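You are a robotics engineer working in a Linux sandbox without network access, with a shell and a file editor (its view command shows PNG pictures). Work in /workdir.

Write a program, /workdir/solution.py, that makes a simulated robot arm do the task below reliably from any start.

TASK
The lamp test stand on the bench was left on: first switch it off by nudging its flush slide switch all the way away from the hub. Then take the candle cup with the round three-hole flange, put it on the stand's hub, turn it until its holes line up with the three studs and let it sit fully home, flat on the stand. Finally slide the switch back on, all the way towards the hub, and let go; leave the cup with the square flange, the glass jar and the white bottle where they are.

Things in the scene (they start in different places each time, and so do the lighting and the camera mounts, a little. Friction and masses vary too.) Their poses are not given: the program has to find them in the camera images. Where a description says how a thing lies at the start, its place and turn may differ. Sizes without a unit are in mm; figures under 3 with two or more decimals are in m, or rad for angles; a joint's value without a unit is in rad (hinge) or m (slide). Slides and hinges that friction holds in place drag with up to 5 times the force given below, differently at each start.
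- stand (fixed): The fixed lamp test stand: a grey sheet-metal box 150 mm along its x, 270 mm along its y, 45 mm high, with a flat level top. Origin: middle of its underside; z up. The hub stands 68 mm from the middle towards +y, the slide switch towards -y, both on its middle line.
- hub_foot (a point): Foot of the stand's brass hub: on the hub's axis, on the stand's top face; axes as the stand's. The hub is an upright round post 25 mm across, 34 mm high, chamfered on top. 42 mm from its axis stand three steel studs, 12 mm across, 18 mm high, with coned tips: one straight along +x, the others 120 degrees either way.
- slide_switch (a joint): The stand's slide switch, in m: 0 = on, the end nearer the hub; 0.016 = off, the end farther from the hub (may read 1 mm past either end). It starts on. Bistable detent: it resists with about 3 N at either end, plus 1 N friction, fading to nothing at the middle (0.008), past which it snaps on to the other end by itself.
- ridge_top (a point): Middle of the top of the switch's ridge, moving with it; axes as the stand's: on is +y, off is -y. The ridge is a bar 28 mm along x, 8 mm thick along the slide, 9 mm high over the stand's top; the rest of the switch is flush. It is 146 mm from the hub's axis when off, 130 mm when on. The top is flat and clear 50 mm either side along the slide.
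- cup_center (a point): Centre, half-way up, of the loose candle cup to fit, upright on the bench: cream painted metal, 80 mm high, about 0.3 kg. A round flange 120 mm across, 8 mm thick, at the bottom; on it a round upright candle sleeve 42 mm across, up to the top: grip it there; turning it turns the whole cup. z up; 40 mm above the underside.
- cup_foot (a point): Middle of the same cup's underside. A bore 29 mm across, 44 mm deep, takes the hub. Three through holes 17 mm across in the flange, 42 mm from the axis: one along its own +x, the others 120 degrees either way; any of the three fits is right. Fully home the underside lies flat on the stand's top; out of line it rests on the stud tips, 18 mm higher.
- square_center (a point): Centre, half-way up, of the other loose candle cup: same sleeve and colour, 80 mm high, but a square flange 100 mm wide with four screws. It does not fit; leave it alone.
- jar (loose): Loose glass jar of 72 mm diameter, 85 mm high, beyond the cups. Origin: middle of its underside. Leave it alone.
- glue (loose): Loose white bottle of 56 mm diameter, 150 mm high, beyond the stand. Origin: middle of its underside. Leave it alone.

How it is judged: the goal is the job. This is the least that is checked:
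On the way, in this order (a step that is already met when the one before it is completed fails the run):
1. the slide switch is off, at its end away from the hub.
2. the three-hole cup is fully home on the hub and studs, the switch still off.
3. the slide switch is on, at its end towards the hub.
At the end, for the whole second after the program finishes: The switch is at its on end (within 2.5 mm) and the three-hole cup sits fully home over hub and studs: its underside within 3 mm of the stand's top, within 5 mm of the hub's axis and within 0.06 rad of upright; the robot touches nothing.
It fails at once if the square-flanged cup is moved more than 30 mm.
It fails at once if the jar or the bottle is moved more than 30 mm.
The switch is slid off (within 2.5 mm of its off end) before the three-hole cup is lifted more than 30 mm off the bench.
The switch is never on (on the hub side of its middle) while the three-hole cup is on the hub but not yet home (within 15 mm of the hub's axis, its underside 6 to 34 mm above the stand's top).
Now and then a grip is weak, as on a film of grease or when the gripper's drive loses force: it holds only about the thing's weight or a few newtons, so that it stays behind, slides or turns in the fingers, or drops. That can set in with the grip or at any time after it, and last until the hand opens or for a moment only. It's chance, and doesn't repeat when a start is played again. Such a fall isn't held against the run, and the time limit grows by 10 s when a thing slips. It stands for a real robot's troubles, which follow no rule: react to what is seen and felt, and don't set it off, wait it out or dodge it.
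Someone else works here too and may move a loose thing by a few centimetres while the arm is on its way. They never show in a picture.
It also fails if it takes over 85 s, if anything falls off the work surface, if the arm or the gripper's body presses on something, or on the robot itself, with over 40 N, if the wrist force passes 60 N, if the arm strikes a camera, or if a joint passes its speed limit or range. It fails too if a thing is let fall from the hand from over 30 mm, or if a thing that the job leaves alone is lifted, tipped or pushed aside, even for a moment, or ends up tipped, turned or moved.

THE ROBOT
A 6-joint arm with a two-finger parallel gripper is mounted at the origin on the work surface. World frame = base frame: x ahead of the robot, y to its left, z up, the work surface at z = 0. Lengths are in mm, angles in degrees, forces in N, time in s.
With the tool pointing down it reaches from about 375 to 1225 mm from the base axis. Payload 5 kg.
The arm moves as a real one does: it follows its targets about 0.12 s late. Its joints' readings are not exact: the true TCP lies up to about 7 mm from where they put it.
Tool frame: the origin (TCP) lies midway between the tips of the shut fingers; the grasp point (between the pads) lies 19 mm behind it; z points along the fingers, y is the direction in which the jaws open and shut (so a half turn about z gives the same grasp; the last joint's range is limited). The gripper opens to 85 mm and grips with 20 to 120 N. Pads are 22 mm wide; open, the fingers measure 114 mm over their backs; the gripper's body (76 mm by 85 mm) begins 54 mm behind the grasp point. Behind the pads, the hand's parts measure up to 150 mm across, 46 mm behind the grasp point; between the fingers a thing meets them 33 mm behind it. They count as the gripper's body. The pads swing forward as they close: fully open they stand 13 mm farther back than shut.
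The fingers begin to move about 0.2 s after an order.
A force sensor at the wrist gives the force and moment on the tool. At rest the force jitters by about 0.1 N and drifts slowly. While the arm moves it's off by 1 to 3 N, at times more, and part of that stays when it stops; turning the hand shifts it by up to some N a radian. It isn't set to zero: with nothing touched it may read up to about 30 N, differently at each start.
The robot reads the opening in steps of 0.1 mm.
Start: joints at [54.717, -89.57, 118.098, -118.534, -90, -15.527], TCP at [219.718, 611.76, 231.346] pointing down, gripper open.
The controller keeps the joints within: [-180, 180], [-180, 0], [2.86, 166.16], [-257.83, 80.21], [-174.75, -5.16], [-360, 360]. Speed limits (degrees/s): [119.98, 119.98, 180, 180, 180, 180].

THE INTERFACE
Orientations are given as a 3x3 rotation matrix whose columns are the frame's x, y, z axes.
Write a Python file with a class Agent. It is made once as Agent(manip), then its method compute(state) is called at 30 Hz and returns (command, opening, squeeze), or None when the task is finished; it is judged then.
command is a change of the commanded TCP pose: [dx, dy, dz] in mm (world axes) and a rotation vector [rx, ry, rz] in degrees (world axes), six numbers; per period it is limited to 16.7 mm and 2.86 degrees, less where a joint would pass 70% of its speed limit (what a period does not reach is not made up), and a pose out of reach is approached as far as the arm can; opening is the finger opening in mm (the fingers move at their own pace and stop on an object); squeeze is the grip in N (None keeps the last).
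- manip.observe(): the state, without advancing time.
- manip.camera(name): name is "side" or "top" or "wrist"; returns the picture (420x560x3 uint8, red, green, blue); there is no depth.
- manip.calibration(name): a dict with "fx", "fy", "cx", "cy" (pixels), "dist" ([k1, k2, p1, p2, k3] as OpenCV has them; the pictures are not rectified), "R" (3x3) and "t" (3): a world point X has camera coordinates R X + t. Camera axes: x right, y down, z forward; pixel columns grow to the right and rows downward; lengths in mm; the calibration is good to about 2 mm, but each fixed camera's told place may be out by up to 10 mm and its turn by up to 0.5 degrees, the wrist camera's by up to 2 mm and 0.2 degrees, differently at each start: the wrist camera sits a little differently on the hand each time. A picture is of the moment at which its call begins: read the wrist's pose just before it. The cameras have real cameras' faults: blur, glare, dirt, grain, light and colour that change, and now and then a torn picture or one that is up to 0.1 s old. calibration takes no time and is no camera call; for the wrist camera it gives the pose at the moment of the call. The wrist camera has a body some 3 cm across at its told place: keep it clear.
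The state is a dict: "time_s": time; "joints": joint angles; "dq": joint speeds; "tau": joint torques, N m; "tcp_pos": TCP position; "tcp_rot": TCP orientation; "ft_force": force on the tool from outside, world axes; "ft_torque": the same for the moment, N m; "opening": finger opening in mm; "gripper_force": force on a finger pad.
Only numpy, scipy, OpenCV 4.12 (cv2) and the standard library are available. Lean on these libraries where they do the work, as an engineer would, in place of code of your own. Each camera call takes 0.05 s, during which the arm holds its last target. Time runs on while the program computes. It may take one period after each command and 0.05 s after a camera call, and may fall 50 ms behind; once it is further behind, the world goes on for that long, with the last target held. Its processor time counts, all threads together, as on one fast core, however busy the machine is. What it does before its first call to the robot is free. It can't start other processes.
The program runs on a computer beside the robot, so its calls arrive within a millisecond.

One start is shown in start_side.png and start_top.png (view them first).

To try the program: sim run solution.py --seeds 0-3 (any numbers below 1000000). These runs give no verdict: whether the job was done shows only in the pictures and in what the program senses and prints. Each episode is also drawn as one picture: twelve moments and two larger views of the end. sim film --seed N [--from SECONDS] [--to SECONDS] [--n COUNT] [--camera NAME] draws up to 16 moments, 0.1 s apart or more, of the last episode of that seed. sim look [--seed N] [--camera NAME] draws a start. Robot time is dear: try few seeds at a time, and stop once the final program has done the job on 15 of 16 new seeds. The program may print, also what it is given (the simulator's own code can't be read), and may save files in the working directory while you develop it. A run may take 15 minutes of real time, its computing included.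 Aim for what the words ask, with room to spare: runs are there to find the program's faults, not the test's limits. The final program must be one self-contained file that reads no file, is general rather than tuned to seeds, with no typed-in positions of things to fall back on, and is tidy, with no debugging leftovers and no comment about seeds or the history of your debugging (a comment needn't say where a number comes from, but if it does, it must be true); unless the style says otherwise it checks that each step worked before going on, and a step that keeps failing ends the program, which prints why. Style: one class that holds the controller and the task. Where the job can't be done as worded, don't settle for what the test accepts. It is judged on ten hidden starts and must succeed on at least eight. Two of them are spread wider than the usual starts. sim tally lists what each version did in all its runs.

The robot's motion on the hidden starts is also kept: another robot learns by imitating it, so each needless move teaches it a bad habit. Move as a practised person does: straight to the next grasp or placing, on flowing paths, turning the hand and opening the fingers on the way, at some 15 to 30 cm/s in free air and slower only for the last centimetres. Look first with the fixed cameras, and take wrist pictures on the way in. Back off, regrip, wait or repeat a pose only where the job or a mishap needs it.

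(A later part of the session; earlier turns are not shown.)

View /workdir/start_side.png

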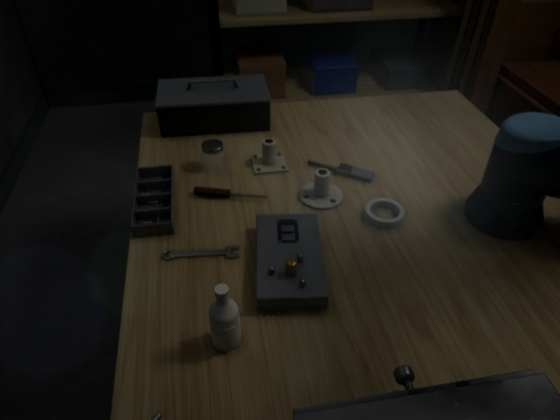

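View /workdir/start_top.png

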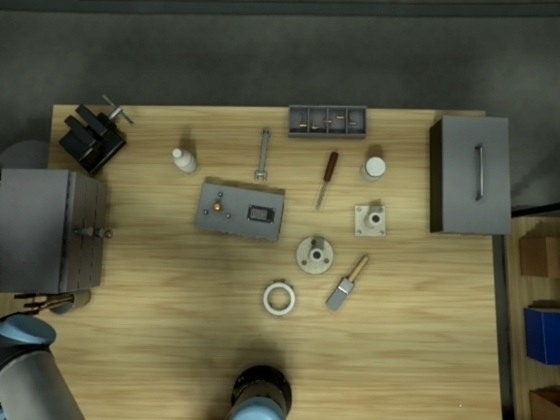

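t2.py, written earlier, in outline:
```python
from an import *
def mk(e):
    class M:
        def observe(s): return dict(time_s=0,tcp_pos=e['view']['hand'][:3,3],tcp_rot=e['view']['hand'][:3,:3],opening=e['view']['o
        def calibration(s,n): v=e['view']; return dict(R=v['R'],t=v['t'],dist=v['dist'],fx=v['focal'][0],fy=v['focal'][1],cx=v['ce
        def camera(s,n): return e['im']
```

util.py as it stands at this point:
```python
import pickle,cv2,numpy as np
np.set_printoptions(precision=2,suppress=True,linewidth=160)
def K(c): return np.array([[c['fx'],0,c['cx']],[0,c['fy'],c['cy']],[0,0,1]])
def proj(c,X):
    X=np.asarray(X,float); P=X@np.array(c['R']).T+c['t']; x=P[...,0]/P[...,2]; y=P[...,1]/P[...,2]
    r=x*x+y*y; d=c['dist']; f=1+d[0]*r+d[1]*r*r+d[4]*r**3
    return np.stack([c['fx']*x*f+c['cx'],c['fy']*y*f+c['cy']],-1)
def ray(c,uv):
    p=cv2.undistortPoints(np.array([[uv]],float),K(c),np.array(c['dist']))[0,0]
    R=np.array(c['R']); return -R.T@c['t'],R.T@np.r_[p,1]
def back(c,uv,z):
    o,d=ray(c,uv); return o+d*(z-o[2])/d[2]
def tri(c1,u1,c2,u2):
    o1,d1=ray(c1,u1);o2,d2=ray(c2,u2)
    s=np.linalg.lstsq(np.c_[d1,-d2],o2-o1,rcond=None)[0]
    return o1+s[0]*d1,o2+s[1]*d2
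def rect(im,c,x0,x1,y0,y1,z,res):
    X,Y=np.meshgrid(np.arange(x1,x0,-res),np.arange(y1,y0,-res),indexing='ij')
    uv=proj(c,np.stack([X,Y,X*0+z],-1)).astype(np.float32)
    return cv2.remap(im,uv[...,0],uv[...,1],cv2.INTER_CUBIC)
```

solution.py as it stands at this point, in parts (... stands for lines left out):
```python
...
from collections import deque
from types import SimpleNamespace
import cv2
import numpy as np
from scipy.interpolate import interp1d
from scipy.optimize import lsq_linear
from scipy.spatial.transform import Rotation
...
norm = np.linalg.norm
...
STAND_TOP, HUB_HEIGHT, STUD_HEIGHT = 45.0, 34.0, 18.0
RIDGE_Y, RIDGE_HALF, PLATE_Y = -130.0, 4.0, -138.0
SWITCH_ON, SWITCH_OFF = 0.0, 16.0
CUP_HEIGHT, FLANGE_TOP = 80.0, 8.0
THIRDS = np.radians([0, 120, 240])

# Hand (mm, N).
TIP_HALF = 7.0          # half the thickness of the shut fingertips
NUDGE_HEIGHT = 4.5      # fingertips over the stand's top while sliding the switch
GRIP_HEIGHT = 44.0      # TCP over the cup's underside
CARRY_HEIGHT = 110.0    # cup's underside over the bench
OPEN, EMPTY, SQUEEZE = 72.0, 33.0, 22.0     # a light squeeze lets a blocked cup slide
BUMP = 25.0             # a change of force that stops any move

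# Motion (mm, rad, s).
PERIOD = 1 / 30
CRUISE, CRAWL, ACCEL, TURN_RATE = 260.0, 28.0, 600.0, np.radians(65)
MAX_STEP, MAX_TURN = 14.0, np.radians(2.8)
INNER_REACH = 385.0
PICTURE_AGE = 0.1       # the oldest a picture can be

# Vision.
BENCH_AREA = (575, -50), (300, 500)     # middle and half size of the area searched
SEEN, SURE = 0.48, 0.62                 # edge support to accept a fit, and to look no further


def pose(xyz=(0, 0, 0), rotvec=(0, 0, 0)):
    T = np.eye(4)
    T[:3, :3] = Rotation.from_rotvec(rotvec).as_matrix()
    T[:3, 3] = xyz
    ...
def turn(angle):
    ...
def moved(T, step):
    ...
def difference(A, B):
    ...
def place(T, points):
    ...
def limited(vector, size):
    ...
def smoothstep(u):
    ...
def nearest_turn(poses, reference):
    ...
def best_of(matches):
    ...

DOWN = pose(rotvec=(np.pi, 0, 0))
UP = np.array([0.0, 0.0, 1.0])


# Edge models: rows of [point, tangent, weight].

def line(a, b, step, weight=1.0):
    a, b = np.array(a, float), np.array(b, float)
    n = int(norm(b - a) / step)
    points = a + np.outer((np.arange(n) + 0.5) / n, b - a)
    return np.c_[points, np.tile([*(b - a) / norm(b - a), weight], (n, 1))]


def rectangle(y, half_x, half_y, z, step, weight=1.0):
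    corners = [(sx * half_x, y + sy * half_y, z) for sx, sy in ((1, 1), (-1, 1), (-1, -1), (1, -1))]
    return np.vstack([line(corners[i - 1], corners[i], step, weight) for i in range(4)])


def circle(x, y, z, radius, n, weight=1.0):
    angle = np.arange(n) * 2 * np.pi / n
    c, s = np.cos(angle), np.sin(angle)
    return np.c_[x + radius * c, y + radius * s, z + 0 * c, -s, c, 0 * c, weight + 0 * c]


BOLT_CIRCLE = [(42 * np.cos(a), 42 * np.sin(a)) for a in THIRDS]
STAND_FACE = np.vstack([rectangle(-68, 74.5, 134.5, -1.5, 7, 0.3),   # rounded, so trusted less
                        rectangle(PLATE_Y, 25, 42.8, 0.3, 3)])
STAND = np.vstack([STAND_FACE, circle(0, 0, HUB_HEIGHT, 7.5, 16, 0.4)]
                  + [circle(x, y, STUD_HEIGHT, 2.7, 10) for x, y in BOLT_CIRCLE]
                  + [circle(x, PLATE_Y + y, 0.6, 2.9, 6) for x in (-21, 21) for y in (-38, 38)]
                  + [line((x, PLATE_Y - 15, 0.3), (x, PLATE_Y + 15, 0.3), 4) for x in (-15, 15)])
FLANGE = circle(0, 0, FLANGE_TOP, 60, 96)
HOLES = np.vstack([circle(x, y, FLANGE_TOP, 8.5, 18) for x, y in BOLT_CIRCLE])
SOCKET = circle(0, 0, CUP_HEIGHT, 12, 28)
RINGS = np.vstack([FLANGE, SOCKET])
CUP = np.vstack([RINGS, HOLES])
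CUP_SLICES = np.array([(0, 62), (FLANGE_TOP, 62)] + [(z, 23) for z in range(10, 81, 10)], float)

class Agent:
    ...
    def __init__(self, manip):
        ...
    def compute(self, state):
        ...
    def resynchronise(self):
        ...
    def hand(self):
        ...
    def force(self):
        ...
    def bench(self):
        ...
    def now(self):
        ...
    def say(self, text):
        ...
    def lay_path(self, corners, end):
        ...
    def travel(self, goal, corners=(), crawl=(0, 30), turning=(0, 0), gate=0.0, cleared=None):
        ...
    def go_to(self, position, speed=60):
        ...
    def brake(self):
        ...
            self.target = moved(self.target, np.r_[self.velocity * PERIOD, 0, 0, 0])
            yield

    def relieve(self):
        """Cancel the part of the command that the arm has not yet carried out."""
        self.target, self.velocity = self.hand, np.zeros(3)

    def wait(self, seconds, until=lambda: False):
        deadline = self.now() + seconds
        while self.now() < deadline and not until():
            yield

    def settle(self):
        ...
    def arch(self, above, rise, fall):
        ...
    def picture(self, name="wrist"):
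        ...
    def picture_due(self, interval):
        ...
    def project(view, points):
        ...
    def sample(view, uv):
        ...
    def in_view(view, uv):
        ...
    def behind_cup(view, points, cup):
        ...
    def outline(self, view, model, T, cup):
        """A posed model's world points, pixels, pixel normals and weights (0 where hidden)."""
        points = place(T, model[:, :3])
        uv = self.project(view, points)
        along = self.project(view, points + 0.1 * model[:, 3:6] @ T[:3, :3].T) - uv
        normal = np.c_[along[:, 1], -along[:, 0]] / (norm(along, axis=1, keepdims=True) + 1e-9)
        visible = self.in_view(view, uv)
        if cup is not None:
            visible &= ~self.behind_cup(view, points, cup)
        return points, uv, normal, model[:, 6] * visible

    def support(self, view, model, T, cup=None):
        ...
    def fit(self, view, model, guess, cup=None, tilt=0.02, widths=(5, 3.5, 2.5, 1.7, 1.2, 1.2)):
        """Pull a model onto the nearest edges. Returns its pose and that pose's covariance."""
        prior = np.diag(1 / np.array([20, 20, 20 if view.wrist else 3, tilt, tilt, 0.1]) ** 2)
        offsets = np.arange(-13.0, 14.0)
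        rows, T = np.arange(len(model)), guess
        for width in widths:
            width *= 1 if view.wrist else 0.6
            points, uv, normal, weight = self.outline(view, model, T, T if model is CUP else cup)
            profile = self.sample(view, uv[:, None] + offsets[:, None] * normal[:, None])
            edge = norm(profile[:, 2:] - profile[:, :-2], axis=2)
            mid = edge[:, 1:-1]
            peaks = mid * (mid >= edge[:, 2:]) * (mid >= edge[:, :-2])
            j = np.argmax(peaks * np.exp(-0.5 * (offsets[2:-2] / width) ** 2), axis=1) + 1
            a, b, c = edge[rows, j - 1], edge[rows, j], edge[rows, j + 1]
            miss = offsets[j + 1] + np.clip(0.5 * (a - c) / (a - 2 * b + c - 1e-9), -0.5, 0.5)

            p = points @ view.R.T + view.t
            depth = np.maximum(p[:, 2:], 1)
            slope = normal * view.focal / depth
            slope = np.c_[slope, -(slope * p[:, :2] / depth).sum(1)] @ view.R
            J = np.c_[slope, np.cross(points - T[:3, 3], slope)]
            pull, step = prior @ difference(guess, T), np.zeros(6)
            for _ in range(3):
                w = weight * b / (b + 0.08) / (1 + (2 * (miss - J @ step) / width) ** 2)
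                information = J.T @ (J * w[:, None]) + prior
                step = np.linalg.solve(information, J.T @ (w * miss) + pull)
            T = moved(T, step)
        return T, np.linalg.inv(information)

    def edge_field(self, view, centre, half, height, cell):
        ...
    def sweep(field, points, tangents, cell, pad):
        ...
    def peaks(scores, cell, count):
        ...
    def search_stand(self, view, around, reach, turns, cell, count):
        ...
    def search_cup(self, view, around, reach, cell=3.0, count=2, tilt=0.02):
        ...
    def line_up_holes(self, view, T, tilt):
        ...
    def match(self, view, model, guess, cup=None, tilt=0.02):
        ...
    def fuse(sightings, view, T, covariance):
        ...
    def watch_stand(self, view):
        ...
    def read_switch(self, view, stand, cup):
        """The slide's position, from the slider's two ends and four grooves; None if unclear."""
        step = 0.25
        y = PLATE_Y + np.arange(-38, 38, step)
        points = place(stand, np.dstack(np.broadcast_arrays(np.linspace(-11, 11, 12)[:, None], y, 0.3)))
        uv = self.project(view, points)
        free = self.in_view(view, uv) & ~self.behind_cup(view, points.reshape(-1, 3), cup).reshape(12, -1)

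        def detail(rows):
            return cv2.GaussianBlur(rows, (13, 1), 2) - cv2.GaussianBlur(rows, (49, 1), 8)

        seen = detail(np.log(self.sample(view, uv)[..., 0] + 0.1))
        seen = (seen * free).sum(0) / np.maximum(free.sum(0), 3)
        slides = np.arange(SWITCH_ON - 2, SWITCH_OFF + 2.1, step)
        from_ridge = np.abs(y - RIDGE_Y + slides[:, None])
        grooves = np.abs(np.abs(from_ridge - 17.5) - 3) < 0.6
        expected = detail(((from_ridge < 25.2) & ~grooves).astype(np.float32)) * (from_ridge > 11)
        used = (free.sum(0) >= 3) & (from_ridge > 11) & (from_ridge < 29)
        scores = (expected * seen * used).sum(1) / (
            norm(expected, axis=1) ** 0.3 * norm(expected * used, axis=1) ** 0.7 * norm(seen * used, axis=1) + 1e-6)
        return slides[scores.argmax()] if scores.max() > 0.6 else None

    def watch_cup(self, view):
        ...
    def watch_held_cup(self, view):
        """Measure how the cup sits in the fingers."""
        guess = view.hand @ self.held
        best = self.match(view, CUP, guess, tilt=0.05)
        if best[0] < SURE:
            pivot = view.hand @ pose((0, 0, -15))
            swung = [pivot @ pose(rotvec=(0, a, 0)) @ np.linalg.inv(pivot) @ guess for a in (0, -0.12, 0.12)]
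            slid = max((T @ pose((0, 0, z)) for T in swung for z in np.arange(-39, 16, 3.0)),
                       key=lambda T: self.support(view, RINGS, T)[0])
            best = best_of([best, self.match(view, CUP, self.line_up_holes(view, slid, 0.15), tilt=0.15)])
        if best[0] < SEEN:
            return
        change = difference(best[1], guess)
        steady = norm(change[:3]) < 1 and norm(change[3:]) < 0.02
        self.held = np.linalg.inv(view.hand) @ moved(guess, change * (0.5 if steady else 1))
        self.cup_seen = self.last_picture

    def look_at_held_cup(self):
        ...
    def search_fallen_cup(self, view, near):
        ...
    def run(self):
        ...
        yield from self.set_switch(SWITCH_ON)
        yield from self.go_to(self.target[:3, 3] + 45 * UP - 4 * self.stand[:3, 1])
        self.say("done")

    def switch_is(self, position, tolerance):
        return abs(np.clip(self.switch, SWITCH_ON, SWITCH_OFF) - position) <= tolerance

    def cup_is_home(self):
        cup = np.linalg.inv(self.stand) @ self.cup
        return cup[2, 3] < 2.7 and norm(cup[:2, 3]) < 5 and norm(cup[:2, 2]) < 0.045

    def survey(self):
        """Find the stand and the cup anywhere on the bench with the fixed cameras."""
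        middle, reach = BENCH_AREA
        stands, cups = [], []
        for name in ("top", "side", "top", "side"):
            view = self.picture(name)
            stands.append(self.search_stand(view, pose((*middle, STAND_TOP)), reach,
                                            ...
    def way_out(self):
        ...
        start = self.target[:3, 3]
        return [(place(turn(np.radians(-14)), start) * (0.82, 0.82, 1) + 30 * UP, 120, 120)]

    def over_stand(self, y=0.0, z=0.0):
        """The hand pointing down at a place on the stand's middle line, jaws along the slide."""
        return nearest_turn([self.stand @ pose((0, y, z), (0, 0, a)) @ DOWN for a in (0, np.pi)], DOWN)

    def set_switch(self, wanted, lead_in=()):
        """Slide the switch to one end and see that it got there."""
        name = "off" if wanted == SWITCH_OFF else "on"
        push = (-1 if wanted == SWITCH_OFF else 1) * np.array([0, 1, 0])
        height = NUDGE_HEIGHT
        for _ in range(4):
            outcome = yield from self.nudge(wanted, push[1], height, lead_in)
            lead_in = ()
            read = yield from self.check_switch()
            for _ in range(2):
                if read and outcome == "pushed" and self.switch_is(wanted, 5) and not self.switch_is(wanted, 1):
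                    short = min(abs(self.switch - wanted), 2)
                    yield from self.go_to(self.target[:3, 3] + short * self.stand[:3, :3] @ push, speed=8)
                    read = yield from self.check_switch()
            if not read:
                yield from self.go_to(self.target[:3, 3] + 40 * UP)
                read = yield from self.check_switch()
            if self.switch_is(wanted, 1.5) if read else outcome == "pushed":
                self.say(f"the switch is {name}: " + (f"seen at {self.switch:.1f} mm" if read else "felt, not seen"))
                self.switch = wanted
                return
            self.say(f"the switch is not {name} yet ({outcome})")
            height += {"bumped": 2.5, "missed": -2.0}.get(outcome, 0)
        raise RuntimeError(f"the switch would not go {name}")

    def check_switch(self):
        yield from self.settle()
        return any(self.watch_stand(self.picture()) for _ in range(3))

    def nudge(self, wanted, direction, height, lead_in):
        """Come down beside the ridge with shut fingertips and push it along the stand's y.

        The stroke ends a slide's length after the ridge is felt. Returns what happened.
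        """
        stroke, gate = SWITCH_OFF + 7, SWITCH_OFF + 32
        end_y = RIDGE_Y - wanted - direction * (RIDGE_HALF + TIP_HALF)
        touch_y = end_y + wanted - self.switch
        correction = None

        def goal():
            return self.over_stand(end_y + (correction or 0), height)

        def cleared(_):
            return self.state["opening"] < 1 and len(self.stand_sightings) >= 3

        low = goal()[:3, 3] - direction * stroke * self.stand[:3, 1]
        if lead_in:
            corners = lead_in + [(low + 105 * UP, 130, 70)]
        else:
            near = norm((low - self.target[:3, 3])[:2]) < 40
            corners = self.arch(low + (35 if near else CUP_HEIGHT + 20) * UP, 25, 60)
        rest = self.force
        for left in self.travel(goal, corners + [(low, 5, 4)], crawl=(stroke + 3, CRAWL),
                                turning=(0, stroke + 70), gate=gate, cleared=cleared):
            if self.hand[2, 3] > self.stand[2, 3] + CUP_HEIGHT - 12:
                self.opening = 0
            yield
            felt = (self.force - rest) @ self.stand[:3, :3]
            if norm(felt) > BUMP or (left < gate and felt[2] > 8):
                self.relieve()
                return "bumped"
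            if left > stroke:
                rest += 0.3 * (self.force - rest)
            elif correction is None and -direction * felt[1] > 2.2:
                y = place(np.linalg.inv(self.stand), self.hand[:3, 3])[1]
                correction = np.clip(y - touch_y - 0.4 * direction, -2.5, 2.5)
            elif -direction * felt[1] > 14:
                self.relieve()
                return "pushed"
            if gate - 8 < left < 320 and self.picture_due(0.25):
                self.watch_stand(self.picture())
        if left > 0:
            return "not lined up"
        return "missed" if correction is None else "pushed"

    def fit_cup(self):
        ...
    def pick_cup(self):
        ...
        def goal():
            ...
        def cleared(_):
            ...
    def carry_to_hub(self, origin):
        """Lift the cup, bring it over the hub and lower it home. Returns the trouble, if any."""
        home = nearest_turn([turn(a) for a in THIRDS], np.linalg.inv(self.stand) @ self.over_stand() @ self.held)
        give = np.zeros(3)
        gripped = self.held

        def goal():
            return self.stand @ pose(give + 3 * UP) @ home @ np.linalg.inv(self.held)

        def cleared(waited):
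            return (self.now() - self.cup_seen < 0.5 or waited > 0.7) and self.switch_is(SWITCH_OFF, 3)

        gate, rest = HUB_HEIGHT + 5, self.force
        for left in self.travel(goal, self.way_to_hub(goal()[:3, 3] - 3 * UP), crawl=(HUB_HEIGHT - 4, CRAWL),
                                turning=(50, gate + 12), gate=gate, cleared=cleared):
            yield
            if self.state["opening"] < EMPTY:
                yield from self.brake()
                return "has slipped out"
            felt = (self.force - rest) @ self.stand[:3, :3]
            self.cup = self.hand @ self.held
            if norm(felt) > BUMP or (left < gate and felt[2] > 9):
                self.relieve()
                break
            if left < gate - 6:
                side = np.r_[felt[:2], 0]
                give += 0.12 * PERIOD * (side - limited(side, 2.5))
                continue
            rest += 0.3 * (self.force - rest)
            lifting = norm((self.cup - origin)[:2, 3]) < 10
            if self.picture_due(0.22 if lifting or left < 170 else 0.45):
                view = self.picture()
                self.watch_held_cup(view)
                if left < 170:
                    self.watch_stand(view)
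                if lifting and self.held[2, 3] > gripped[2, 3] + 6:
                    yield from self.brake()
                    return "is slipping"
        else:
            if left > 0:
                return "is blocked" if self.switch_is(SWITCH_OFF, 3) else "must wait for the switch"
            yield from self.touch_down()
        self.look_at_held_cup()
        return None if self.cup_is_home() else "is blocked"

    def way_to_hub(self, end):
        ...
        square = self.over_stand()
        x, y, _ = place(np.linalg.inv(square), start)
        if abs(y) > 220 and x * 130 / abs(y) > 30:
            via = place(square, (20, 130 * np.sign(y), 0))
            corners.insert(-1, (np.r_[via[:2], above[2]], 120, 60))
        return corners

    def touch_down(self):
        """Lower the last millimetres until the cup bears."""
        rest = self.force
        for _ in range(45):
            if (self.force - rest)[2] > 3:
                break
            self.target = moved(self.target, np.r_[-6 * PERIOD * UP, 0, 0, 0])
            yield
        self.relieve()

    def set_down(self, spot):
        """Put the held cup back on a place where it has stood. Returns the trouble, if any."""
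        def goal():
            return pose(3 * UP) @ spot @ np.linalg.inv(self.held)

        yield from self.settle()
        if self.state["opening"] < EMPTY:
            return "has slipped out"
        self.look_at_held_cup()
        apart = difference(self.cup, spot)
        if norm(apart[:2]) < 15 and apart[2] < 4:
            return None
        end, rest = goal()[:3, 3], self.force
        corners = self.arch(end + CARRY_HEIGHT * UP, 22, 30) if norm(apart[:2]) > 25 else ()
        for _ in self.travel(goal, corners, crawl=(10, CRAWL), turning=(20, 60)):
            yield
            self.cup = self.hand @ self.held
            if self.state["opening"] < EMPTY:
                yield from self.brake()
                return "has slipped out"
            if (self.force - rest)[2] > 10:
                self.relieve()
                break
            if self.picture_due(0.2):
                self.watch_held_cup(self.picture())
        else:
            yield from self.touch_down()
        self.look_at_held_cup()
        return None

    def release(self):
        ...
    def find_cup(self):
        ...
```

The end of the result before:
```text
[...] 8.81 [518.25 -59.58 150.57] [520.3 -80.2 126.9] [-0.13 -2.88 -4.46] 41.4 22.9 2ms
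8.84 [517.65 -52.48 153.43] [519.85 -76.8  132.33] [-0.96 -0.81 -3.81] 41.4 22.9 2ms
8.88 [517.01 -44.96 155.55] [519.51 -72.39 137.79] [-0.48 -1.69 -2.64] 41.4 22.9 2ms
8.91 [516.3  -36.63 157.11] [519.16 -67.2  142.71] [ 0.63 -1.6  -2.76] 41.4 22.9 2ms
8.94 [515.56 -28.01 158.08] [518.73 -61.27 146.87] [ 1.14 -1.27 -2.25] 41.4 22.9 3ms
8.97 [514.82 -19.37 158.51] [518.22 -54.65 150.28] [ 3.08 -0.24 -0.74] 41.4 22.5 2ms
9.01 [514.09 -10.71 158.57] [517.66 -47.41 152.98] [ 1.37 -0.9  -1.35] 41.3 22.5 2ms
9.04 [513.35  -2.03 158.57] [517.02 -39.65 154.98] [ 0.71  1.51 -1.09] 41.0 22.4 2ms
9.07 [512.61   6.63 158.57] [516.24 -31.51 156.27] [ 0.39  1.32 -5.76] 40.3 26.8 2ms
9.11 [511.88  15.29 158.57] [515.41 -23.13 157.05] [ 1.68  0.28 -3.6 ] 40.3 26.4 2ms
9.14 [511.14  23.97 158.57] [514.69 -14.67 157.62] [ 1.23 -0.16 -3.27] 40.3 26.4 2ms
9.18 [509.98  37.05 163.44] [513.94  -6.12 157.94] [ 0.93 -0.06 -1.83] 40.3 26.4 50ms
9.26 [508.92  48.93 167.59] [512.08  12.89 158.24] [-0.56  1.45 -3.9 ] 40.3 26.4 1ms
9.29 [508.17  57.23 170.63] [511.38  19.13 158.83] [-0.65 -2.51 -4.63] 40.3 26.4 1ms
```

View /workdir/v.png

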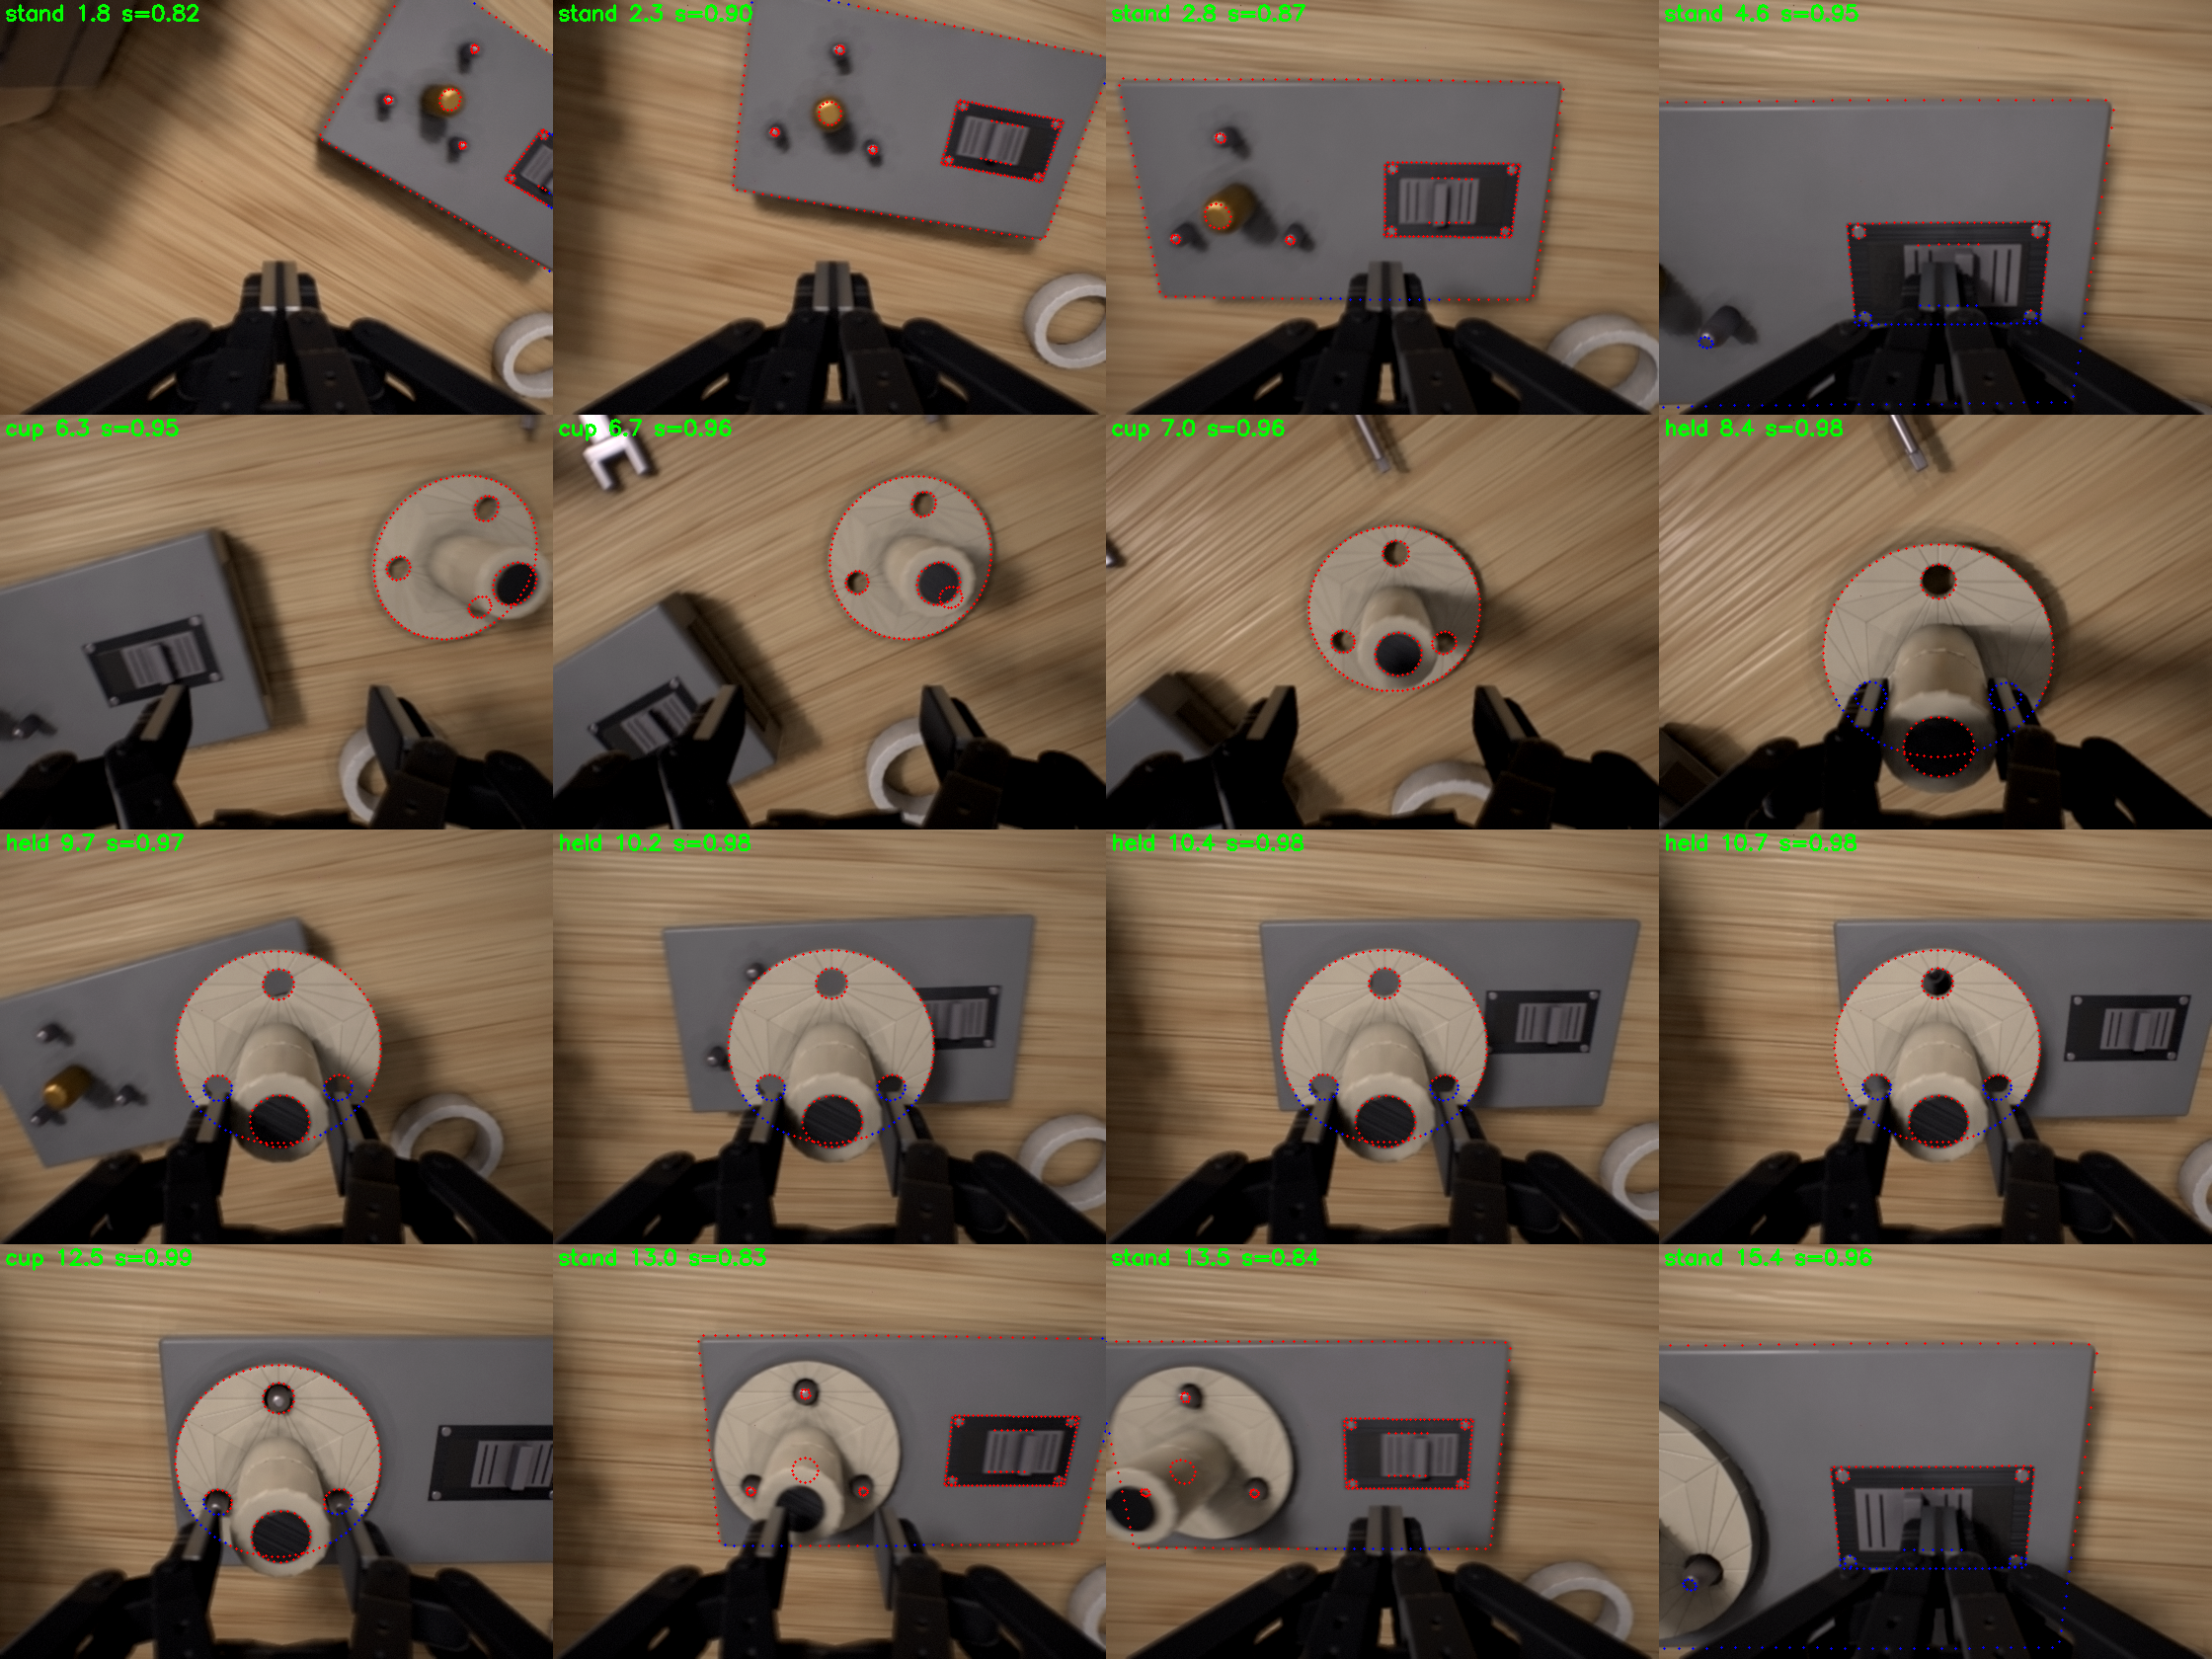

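```bash
cd /workdir; python3 - <<'E'
s=open('solution.py').read()
def rep(a,b):
    global s
    assert s.count(a)==1,a
    s=s.replace(a,b)
rep('''        rows, T = np.arange(len(model)), guess
''','''        rows, T = np.arange(len(model)), guess
        bloom_prior = np.diag([0] * 6 + [BLOOM])
''')
rep("prior = np.diag(1 / np.array([20, 20, 20 if view.wrist else 3, tilt, tilt, 0.1]) ** 2)","prior = np.diag(1 / np.array([20, 20, 20 if view.wrist else 3, tilt, tilt, 0.1, BLOOM]) ** 2)")
rep("        bloom_prior = np.diag([0] * 6 + [BLOOM])\n","")
rep('''            J = np.c_[slope, np.cross(points - T[:3, 3], slope)]
            pull, step = prior @ difference(guess, T), np.zeros(6)
''','''            darker = np.tanh((profile[rows, j, 0] - profile[rows, j + 2, 0]) / 0.1)
            J = np.c_[slope, np.cross(points - T[:3, 3], slope), darker]
            pull, step = prior @ np.r_[difference(guess, T), 0], np.zeros(7)
''')
rep('''            T = moved(T, step)
        return T, np.linalg.inv(information)''','''            T = moved(T, step[:6])
        self.bl=step[6]
        return T, np.linalg.inv(information)[:6, :6]''')
rep("SEEN, SURE =","BLOOM = 0.5\nWALL = 0.15\nSEEN, SURE =")
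rep('''        return points, uv, normal, model[:, 6] * visible''','''        weight = model[:, 6] * visible
        if view.wrist:      # where the wall below an edge shows, the edge is double
            wall = np.cross(model[:, 3:6], UP) * model[:, 7:] @ T[:3, :3].T
            sight = view.eye - points
            weight *= np.where((wall * sight).sum(1) > 0.03 * norm(sight, axis=1), WALL, 1)
        return points, uv, normal, weight''')
rep("def line(a, b, step, weight=1.0):","def line(a, b, step, weight=1.0, wall=0):")
rep("norm(b - a), weight], (n","norm(b - a), weight, wall], (n")
rep("def rectangle(y, half_x, half_y, z, step, weight=1.0):","def rectangle(y, half_x, half_y, z, step, weight=1.0, wall=0):")
rep("step, weight) for i","step, weight, wall) for i")
rep("radius, n, weight=1.0):","radius, n, weight=1.0, wall=0):")
rep("weight + 0 * c]","weight + 0 * c, wall + 0 * c]")
rep("FLANGE_TOP, 60, 96)","FLANGE_TOP, 60, 96, wall=1)")
rep("8.5, 18)","8.5, 24, wall=-1)")
rep("-1.5, 7, 0.3)","-1.5, 7, 0.3, wall=1)")
open('solution.py','w').write(s)
E
cat > t4.py <<'E'
from t2 import *
runs=sys.argv[1:]
D={i:[(e,)+mk(e) for e in load(i)[1]] for i in runs}
def ev(tag):
  print(tag)
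  for i in runs:
    H=[];St=[];C=[];seat=[];bl=[]
    E=D[i]; t_seat=None
    for e,a,v in E:
        if e['best'][0]<.6: continue
        if e['kind']=='held':
            b=a.match(v,S.CUP,e['best'][1],tilt=.05); x=vec(S.DOWN@np.linalg.inv(v.hand)@b[1]); H.append(x); bl.append(a.bl)
            rel=np.linalg.inv(e['stand'])@b[1]
            if abs(rel[2,3])<5 and abs(rel[1,3])<5:
                st=a.match(v,S.STAND,e['stand'],b[1]); seat.append((b[1],st[1]))
        if e['kind']=='stand' and v.hand[2,3]>70 and np.linalg.norm(e['best'][1][:3,3]-e['stand'][:3,3])<2.5:
            cup=e['cup'] if e['held'] is None else v.hand@e['held']
            b=a.match(v,S.STAND,e['best'][1],cup); St.append(vec(b[1]))
    H=np.array(H);St=np.array(St);H=H[abs(H[:,2]-np.median(H[:,2]))<4]
    print(i,'held sd',H.std(0),'med',np.median(H,0)[2:5],'stand sd',St.std(0),'med',np.median(St,0)[2:5],'gap %.2f'%(seat[0][0][2,3]-np.median(St[:,2])),'bloom %.2f'%np.median(bl))
if __name__=='__main__':
  for S.BLOOM,S.WALL in ((1e-3,1),(.5,1),(1e-3,.15),(.5,.15),(.5,0.02)): ev((S.BLOOM,S.WALL))
E
python3 t4.py 4963 2430 1409 735
```

```text
(0.001, 1)
4963 held sd [0.21 0.16 0.71 0.13 0.64 0.23] med [-44.2   -0.19   0.17] stand sd [0.32 0.28 1.24 0.45 0.26 0.08] med [49.89  0.07 -1.18] gap 3.31 bloom -0.00
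2430 held sd [0.09 0.12 0.31 0.08 0.11 0.11] med [-44.88  -0.     0.19] stand sd [0.17 0.44 0.75 0.67 0.33 0.13] med [49.75 -0.35 -0.94] gap 1.07 bloom -0.00
1409 held sd [0.25 0.14 0.43 0.3  0.13 0.19] med [-43.97  -0.03  -0.2 ] stand sd [0.48 0.76 0.47 0.19 0.25 0.16] med [48.64 -0.48 -0.88] gap 0.86 bloom -0.00
735 held sd [0.34 0.06 0.14 0.07 0.23 0.11] med [-69.67   0.22  -1.22] stand sd [0.56 0.79 0.91 0.36 0.52 0.17] med [50.04 -0.09 -0.69] gap 1.21 bloom -0.00
(0.5, 1)
4963 held sd [0.23 0.18 0.71 0.12 0.52 0.24] med [-43.63  -0.21   0.17] stand sd [0.28 0.29 1.28 0.44 0.33 0.07] med [49.99  0.09 -1.19] gap 3.69 bloom -0.21
2430 held sd [0.08 0.12 0.26 0.08 0.11 0.1 ] med [-44.52  -0.01   0.17] stand sd [0.28 0.44 0.6  0.55 0.35 0.1 ] med [49.67 -0.2  -1.1 ] gap 1.58 bloom -0.19
1409 held sd [0.2  0.1  0.33 0.26 0.13 0.1 ] med [-43.8   -0.18  -0.26] stand sd [0.45 0.74 0.31 0.17 0.31 0.14] med [48.64 -0.47 -0.97] gap 1.20 bloom -0.18
735 held sd [0.31 0.06 0.11 0.06 0.24 0.11] med [-69.45   0.2   -1.22] stand sd [0.54 0.83 0.93 0.38 0.49 0.17] med [50.07 -0.17 -0.62] gap 1.40 bloom -0.11
(0.001, 0.15)
4963 held sd [0.2  0.16 0.79 0.12 0.69 0.19] med [-43.94  -0.13   0.37] stand sd [0.38 0.24 0.96 0.39 0.23 0.07] med [49.89  0.07 -1.18] gap 3.20 bloom -0.00
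2430 held sd [0.08 0.11 0.34 0.08 0.13 0.13] med [-44.85   0.01   0.28] stand sd [0.18 0.44 0.75 0.67 0.33 0.13] med [49.75 -0.35 -0.94] gap 1.03 bloom -0.00
1409 held sd [0.16 0.13 0.64 0.34 0.17 0.14] med [-43.72  -0.07  -0.21] stand sd [0.39 0.75 0.41 0.18 0.25 0.12] med [48.63 -0.45 -0.89] gap 0.86 bloom -0.00
735 held sd [0.31 0.06 0.12 0.07 0.24 0.09] med [-69.81   0.21  -1.2 ] stand sd [0.52 0.76 0.88 0.39 0.52 0.17] med [49.71 -0.17 -0.69] gap 1.43 bloom -0.00
(0.5, 0.15)
4963 held sd [0.24 0.17 0.62 0.12 0.47 0.21] med [-43.32  -0.18   0.39] stand sd [0.36 0.24 0.9  0.38 0.32 0.06] med [49.99  0.09 -1.19] gap 3.73 bloom -0.30
2430 held sd [0.09 0.1  0.16 0.06 0.11 0.13] med [-44.35  -0.02   0.28] stand sd [0.28 0.44 0.59 0.54 0.35 0.1 ] med [49.67 -0.2  -1.1 ] gap 1.78 bloom -0.30
1409 held sd [0.15 0.1  0.33 0.23 0.13 0.18] med [-43.67  -0.11  -0.23] stand sd [0.39 0.74 0.26 0.18 0.31 0.11] med [48.61 -0.46 -0.98] gap 1.33 bloom -0.26
735 held sd [0.29 0.05 0.09 0.07 0.24 0.11] med [-69.42   0.18  -1.17] stand sd [0.52 0.81 0.93 0.42 0.5  0.18] med [49.82 -0.19 -0.62] gap 1.70 bloom -0.20
(0.5, 0.02)
4963 held sd [0.24 0.17 0.59 0.12 0.4  0.2 ] med [-43.26  -0.18   0.41] stand sd [0.37 0.24 0.86 0.37 0.31 0.06] med [49.99  0.09 -1.19] gap 3.76 bloom -0.37
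2430 held sd [0.1  0.1  0.16 0.06 0.13 0.13] med [-44.3   -0.02   0.3 ] stand sd [0.28 0.44 0.59 0.53 0.35 0.1 ] med [49.67 -0.2  -1.1 ] gap 1.82 bloom -0.31
1409 held sd [0.15 0.09 0.27 0.22 0.14 0.19] med [-43.6   -0.06  -0.2 ] stand sd [0.39 0.74 0.27 0.18 0.31 0.1 ] med [48.62 -0.46 -0.97] gap 1.35 bloom -0.30
735 held sd [0.29 0.05 0.09 0.07 0.24 0.11] med [-69.44   0.18  -1.15] stand sd [0.53 0.81 0.91 0.41 0.49 0.18] med [49.82 -0.19 -0.62] gap 1.71 bloom -0.22
```

```bash
cd /workdir; python3 - <<'E'
s=open('dev.py').read(); s=s[:s.index('\n\nimport pickle')]
def rep(a,b):
    global s
    assert s.count(a)==1,a
    s=s.replace(a,b)
rep("CARRY_HEIGHT = 110.0 ","CARRY_HEIGHT = 115.0 ")
rep("OPEN, EMPTY,","HOVER = 4.0             # gap below the cup from which it is felt down\nOPEN, EMPTY,")
rep("        return slides[scores.argmax()] if scores.max() > 0.6 else None","""        best = scores.argmax()
        rival = scores[np.abs(slides - slides[best]) > 3].max()     # the grooves repeat
        self.sw=(slides[best],scores[best],rival,(free.sum(0) >= 3).mean())
        return slides[best] if scores[best] > max(0.6, rival + 0.15) else None""")
rep("best = self.match(view, CUP, guess, tilt=0.05)","best = self.match(view, CUP, guess)")
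rep('''    def cup_is_home(self):
        cup = np.linalg.inv(self.stand) @ self.cup
        return cup[2, 3] < 2.7 and norm(cup[:2, 3]) < 5 and norm(cup[:2, 2]) < 0.045
''','''    def cup_is_home(self):
        """In the fingers it may still bear on one edge; let go, it must lie flat."""
        cup = np.linalg.inv(self.stand) @ self.cup
        gap, lean = (3.2, 0.045) if self.held is None else (6, 0.08)
        return cup[2, 3] < gap and norm(cup[:2, 3]) < 5 and norm(cup[:2, 2]) < lean
''')
rep(s[s.index("    def set_switch("):s.index("    def nudge(")],'''    def set_switch(self, wanted, lead_in=()):
        """Slide the switch to one end and see that it got there."""
        name, direction = ("off", -1) if wanted == SWITCH_OFF else ("on", 1)
        height = NUDGE_HEIGHT
        for _ in range(4):
            outcome = yield from self.nudge(wanted, direction, height, lead_in)
            lead_in = ()
            read = yield from self.check_switch(wanted)
            if read and outcome == "pushed" and self.switch_is(wanted, 6) and not self.switch_is(wanted, 1):
                yield from self.feel_along(direction * self.stand[:3, 1], abs(self.switch - wanted) + 1, 5)
                read = yield from self.check_switch(wanted)
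            if not read:
                yield from self.go_to(self.target[:3, 3] + 40 * UP)
                read = yield from self.check_switch(wanted)
            if self.switch_is(wanted, 1.5) if read else outcome == "pushed":
                self.say(f"the switch is {name}: " + (f"seen at {self.switch:.1f} mm" if read else "felt, not seen"))
                self.switch = wanted
                return
            self.say(f"the switch is not {name} yet ({outcome})")
            height += {"bumped": 2.5, "missed": -2.0}.get(outcome, 0)
        raise RuntimeError(f"the switch would not go {name}")

    def check_switch(self, wanted):
        """Look at the switch, again if it seems short of the end. Returns whether it was read."""
        yield from self.settle()
        read = False
        for _ in range(3):
            read |= self.watch_stand(self.picture())
            if read and self.switch_is(wanted, 1):
                break
            yield
        return read

''')
rep(s[s.index("    def touch_down("):s.index("    def set_down(")],"")
rep("    def wait(self, seconds",'''    def feel_along(self, direction, distance, resistance):
        """Creep until something resists; the arm is stiff, so this has to be slow."""
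        rest, step = self.force, CREEP * PERIOD
        for _ in range(int(distance / step)):
            if (rest - self.force) @ direction > resistance:
                self.relieve()
                return
            self.target = moved(self.target, np.r_[step * direction, 0, 0, 0])
            yield

    def wait(self, seconds''')
s=s.replace("yield from self.touch_down()","yield from self.feel_along(-UP, HOVER + 5, 2.5)")
rep("CRUISE, CRAWL, ACCEL, TURN_RATE = 260.0, 28.0, 600.0, np.radians(65)","CRUISE, CRAWL, CREEP = 260.0, 28.0, 5.5\nACCEL, TURN_RATE = 600.0, np.radians(65)")
rep("pose(give + 3 * UP)","pose(give + HOVER * UP)")
rep("goal()[:3, 3] - 3 * UP)","goal()[:3, 3] - HOVER * UP)")
rep("pose(3 * UP) @ spot","pose(HOVER * UP) @ spot")
rep("apart[2] < 4:","apart[2] < HOVER + 1:")
rep("self.stand[2, 3] + CUP_HEIGHT - 12:","self.stand[2, 3] + CUP_HEIGHT:")
rep("            if self.hand[2, 3] > self.stand[2, 3] + CUP_HEIGHT:","            if self.hand[2, 3] > self.stand[2, 3] + CUP_HEIGHT - 2:")
rep('''        gate, rest = HUB_HEIGHT + 5, self.force
''','''        gate, rest, width = HUB_HEIGHT + 4, self.force, self.state["opening"]
''')
rep('''            if self.picture_due(0.22 if lifting or left < 170 else 0.45):
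                view = self.picture()
''','''            shifted = abs(self.state["opening"] - width) > 0.5      # the cup has moved on the pads
            if shifted or self.picture_due(0.22 if lifting or left < 170 else 0.45):
                view, width = self.picture(), self.state["opening"]
''')
rep("crawl=(HUB_HEIGHT - 4, CRAWL)","crawl=(HUB_HEIGHT - HOVER, CRAWL)")
open('solution.py','w').write(s)
E
cat > t5.py <<'E'
from t2 import *
for i in sys.argv[1:]:
    print(i)
    for e in load(i)[1]:
        if e['kind']=='stand' and e['best'][0]>.48:
            a,v=mk(e); cup=e['cup'] if e['held'] is None else v.hand@e['held']
            r=a.read_switch(v,e['best'][1],cup); print('  %.1f'%e['t'],np.array(a.sw),r)
E
python3 t5.py 4963 2430 1409 735 | paste - - -
```

```text
4963	  1.7 [-2.    0.35  0.13  0.62] None	  2.0 [0.5  0.55 0.22 1.  ] None
  2.3 [0.25 0.77 0.49 1.  ] 0.25	  2.5 [0.25 0.83 0.57 1.  ] 0.25	  2.8 [0.25 0.85 0.6  1.  ] 0.25
  3.0 [0.25 0.86 0.63 1.  ] 0.25	  4.5 [15.    0.84  0.57  0.58] 15.0	  9.6 [18.    0.53  0.    0.02] None
  9.9 [16.75  0.64  0.6   0.76] None	  10.1 [9.25 0.76 0.53 1.  ] 9.25	  10.4 [16.5   0.81  0.56  1.  ] 16.5
  12.1 [16.75  0.71  0.44  0.68] 16.75	  12.4 [16.5   0.78  0.54  0.95] 16.5	  12.6 [16.25  0.81  0.57  1.  ] 16.25
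  14.4 [16.75  0.72  0.45  0.68] 16.75	  14.7 [16.5   0.78  0.53  0.95] 16.5	  14.9 [16.5   0.81  0.58  1.  ] 16.5
  16.8 [16.75  0.72  0.45  0.68] 16.75	  17.0 [16.5   0.78  0.53  0.95] 16.5	  17.3 [16.5   0.81  0.58  1.  ] 16.5
2430	  2.1 [-2.  0.  0.  0.] None	  2.4 [0.5  0.46 0.36 0.65] None
  2.6 [0.75 0.7  0.4  1.  ] 0.75	  2.9 [0.25 0.78 0.5  1.  ] 0.25	  3.1 [0.   0.82 0.56 1.  ] 0.0
  3.4 [0.   0.84 0.6  1.  ] 0.0	  4.9 [15.75  0.86  0.57  0.57] 15.75	  11.2 [16.25  0.71  0.69  0.62] None
  11.5 [16.5   0.78  0.58  0.93] 16.5	  11.7 [16.5   0.8   0.57  1.  ] 16.5	  14.1 [16.75  0.72  0.41  0.72] 16.75
  14.4 [16.    0.72  0.48  0.96] 16.0	  14.6 [16.5   0.7   0.48  1.  ] 16.5	  14.9 [16.25  0.69  0.49  1.  ] 16.25
  15.1 [4.25 0.42 0.37 1.  ] None	  15.4 [16.    0.73  0.4   1.  ] 16.0	  16.9 [0.75 0.83 0.59 0.57] 0.75
1409	  2.2 [-2.    0.64  0.    0.03] -2.0	  2.5 [0.   0.58 0.35 0.85] None
  2.8 [0.25 0.72 0.45 1.  ] 0.25	  3.0 [0.25 0.75 0.51 1.  ] 0.25	  3.2 [0.   0.79 0.56 1.  ] 0.0
  3.5 [0.   0.83 0.61 1.  ] 0.0	  5.0 [14.5   0.86  0.52  0.58] 14.5	  5.4 [15.75  0.86  0.5   0.58] 15.75
  11.7 [16.25  0.75  0.39  0.8 ] 16.25	  12.0 [16.5   0.81  0.56  1.  ] 16.5	  14.4 [17.    0.81  0.55  0.69] 17.0
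  14.7 [16.5   0.78  0.5   0.98] 16.5	  14.9 [16.25  0.74  0.51  1.  ] 16.25	  15.4 [16.    0.75  0.48  1.  ] 16.0
  15.7 [16.    0.83  0.58  1.  ] 16.0	  17.3 [0.25 0.83 0.63 0.58] 0.25	735
  1.8 [0.5  0.47 0.35 0.39] None	  2.1 [1.   0.53 0.33 1.  ] None	  2.3 [0.75 0.63 0.39 1.  ] 0.75
  2.6 [0.5  0.73 0.46 1.  ] 0.5	  2.8 [0.25 0.81 0.56 1.  ] 0.25	  3.1 [0.   0.86 0.62 1.  ] 0.0
  4.6 [13.75  0.83  0.36  0.57] 13.75	  5.3 [15.75  0.84  0.35  0.57] 15.75	  10.2 [10.    0.7   0.5   0.62] 10.0
  10.4 [16.75  0.72  0.53  1.  ] 16.75	  10.7 [16.75  0.76  0.55  1.  ] 16.75	  12.7 [16.5   0.76  0.54  0.93] 16.5
  13.0 [17.    0.6   0.43  1.  ] 17.0	  13.2 [16.75  0.48  0.37  1.  ] None	  13.5 [16.25  0.65  0.4   1.  ] 16.25
  13.7 [15.75  0.83  0.3   1.  ] 15.75	  14.0 [15.75  0.86  0.35  1.  ] 15.75	  15.4 [0.25 0.85 0.62 0.58] 0.25
```

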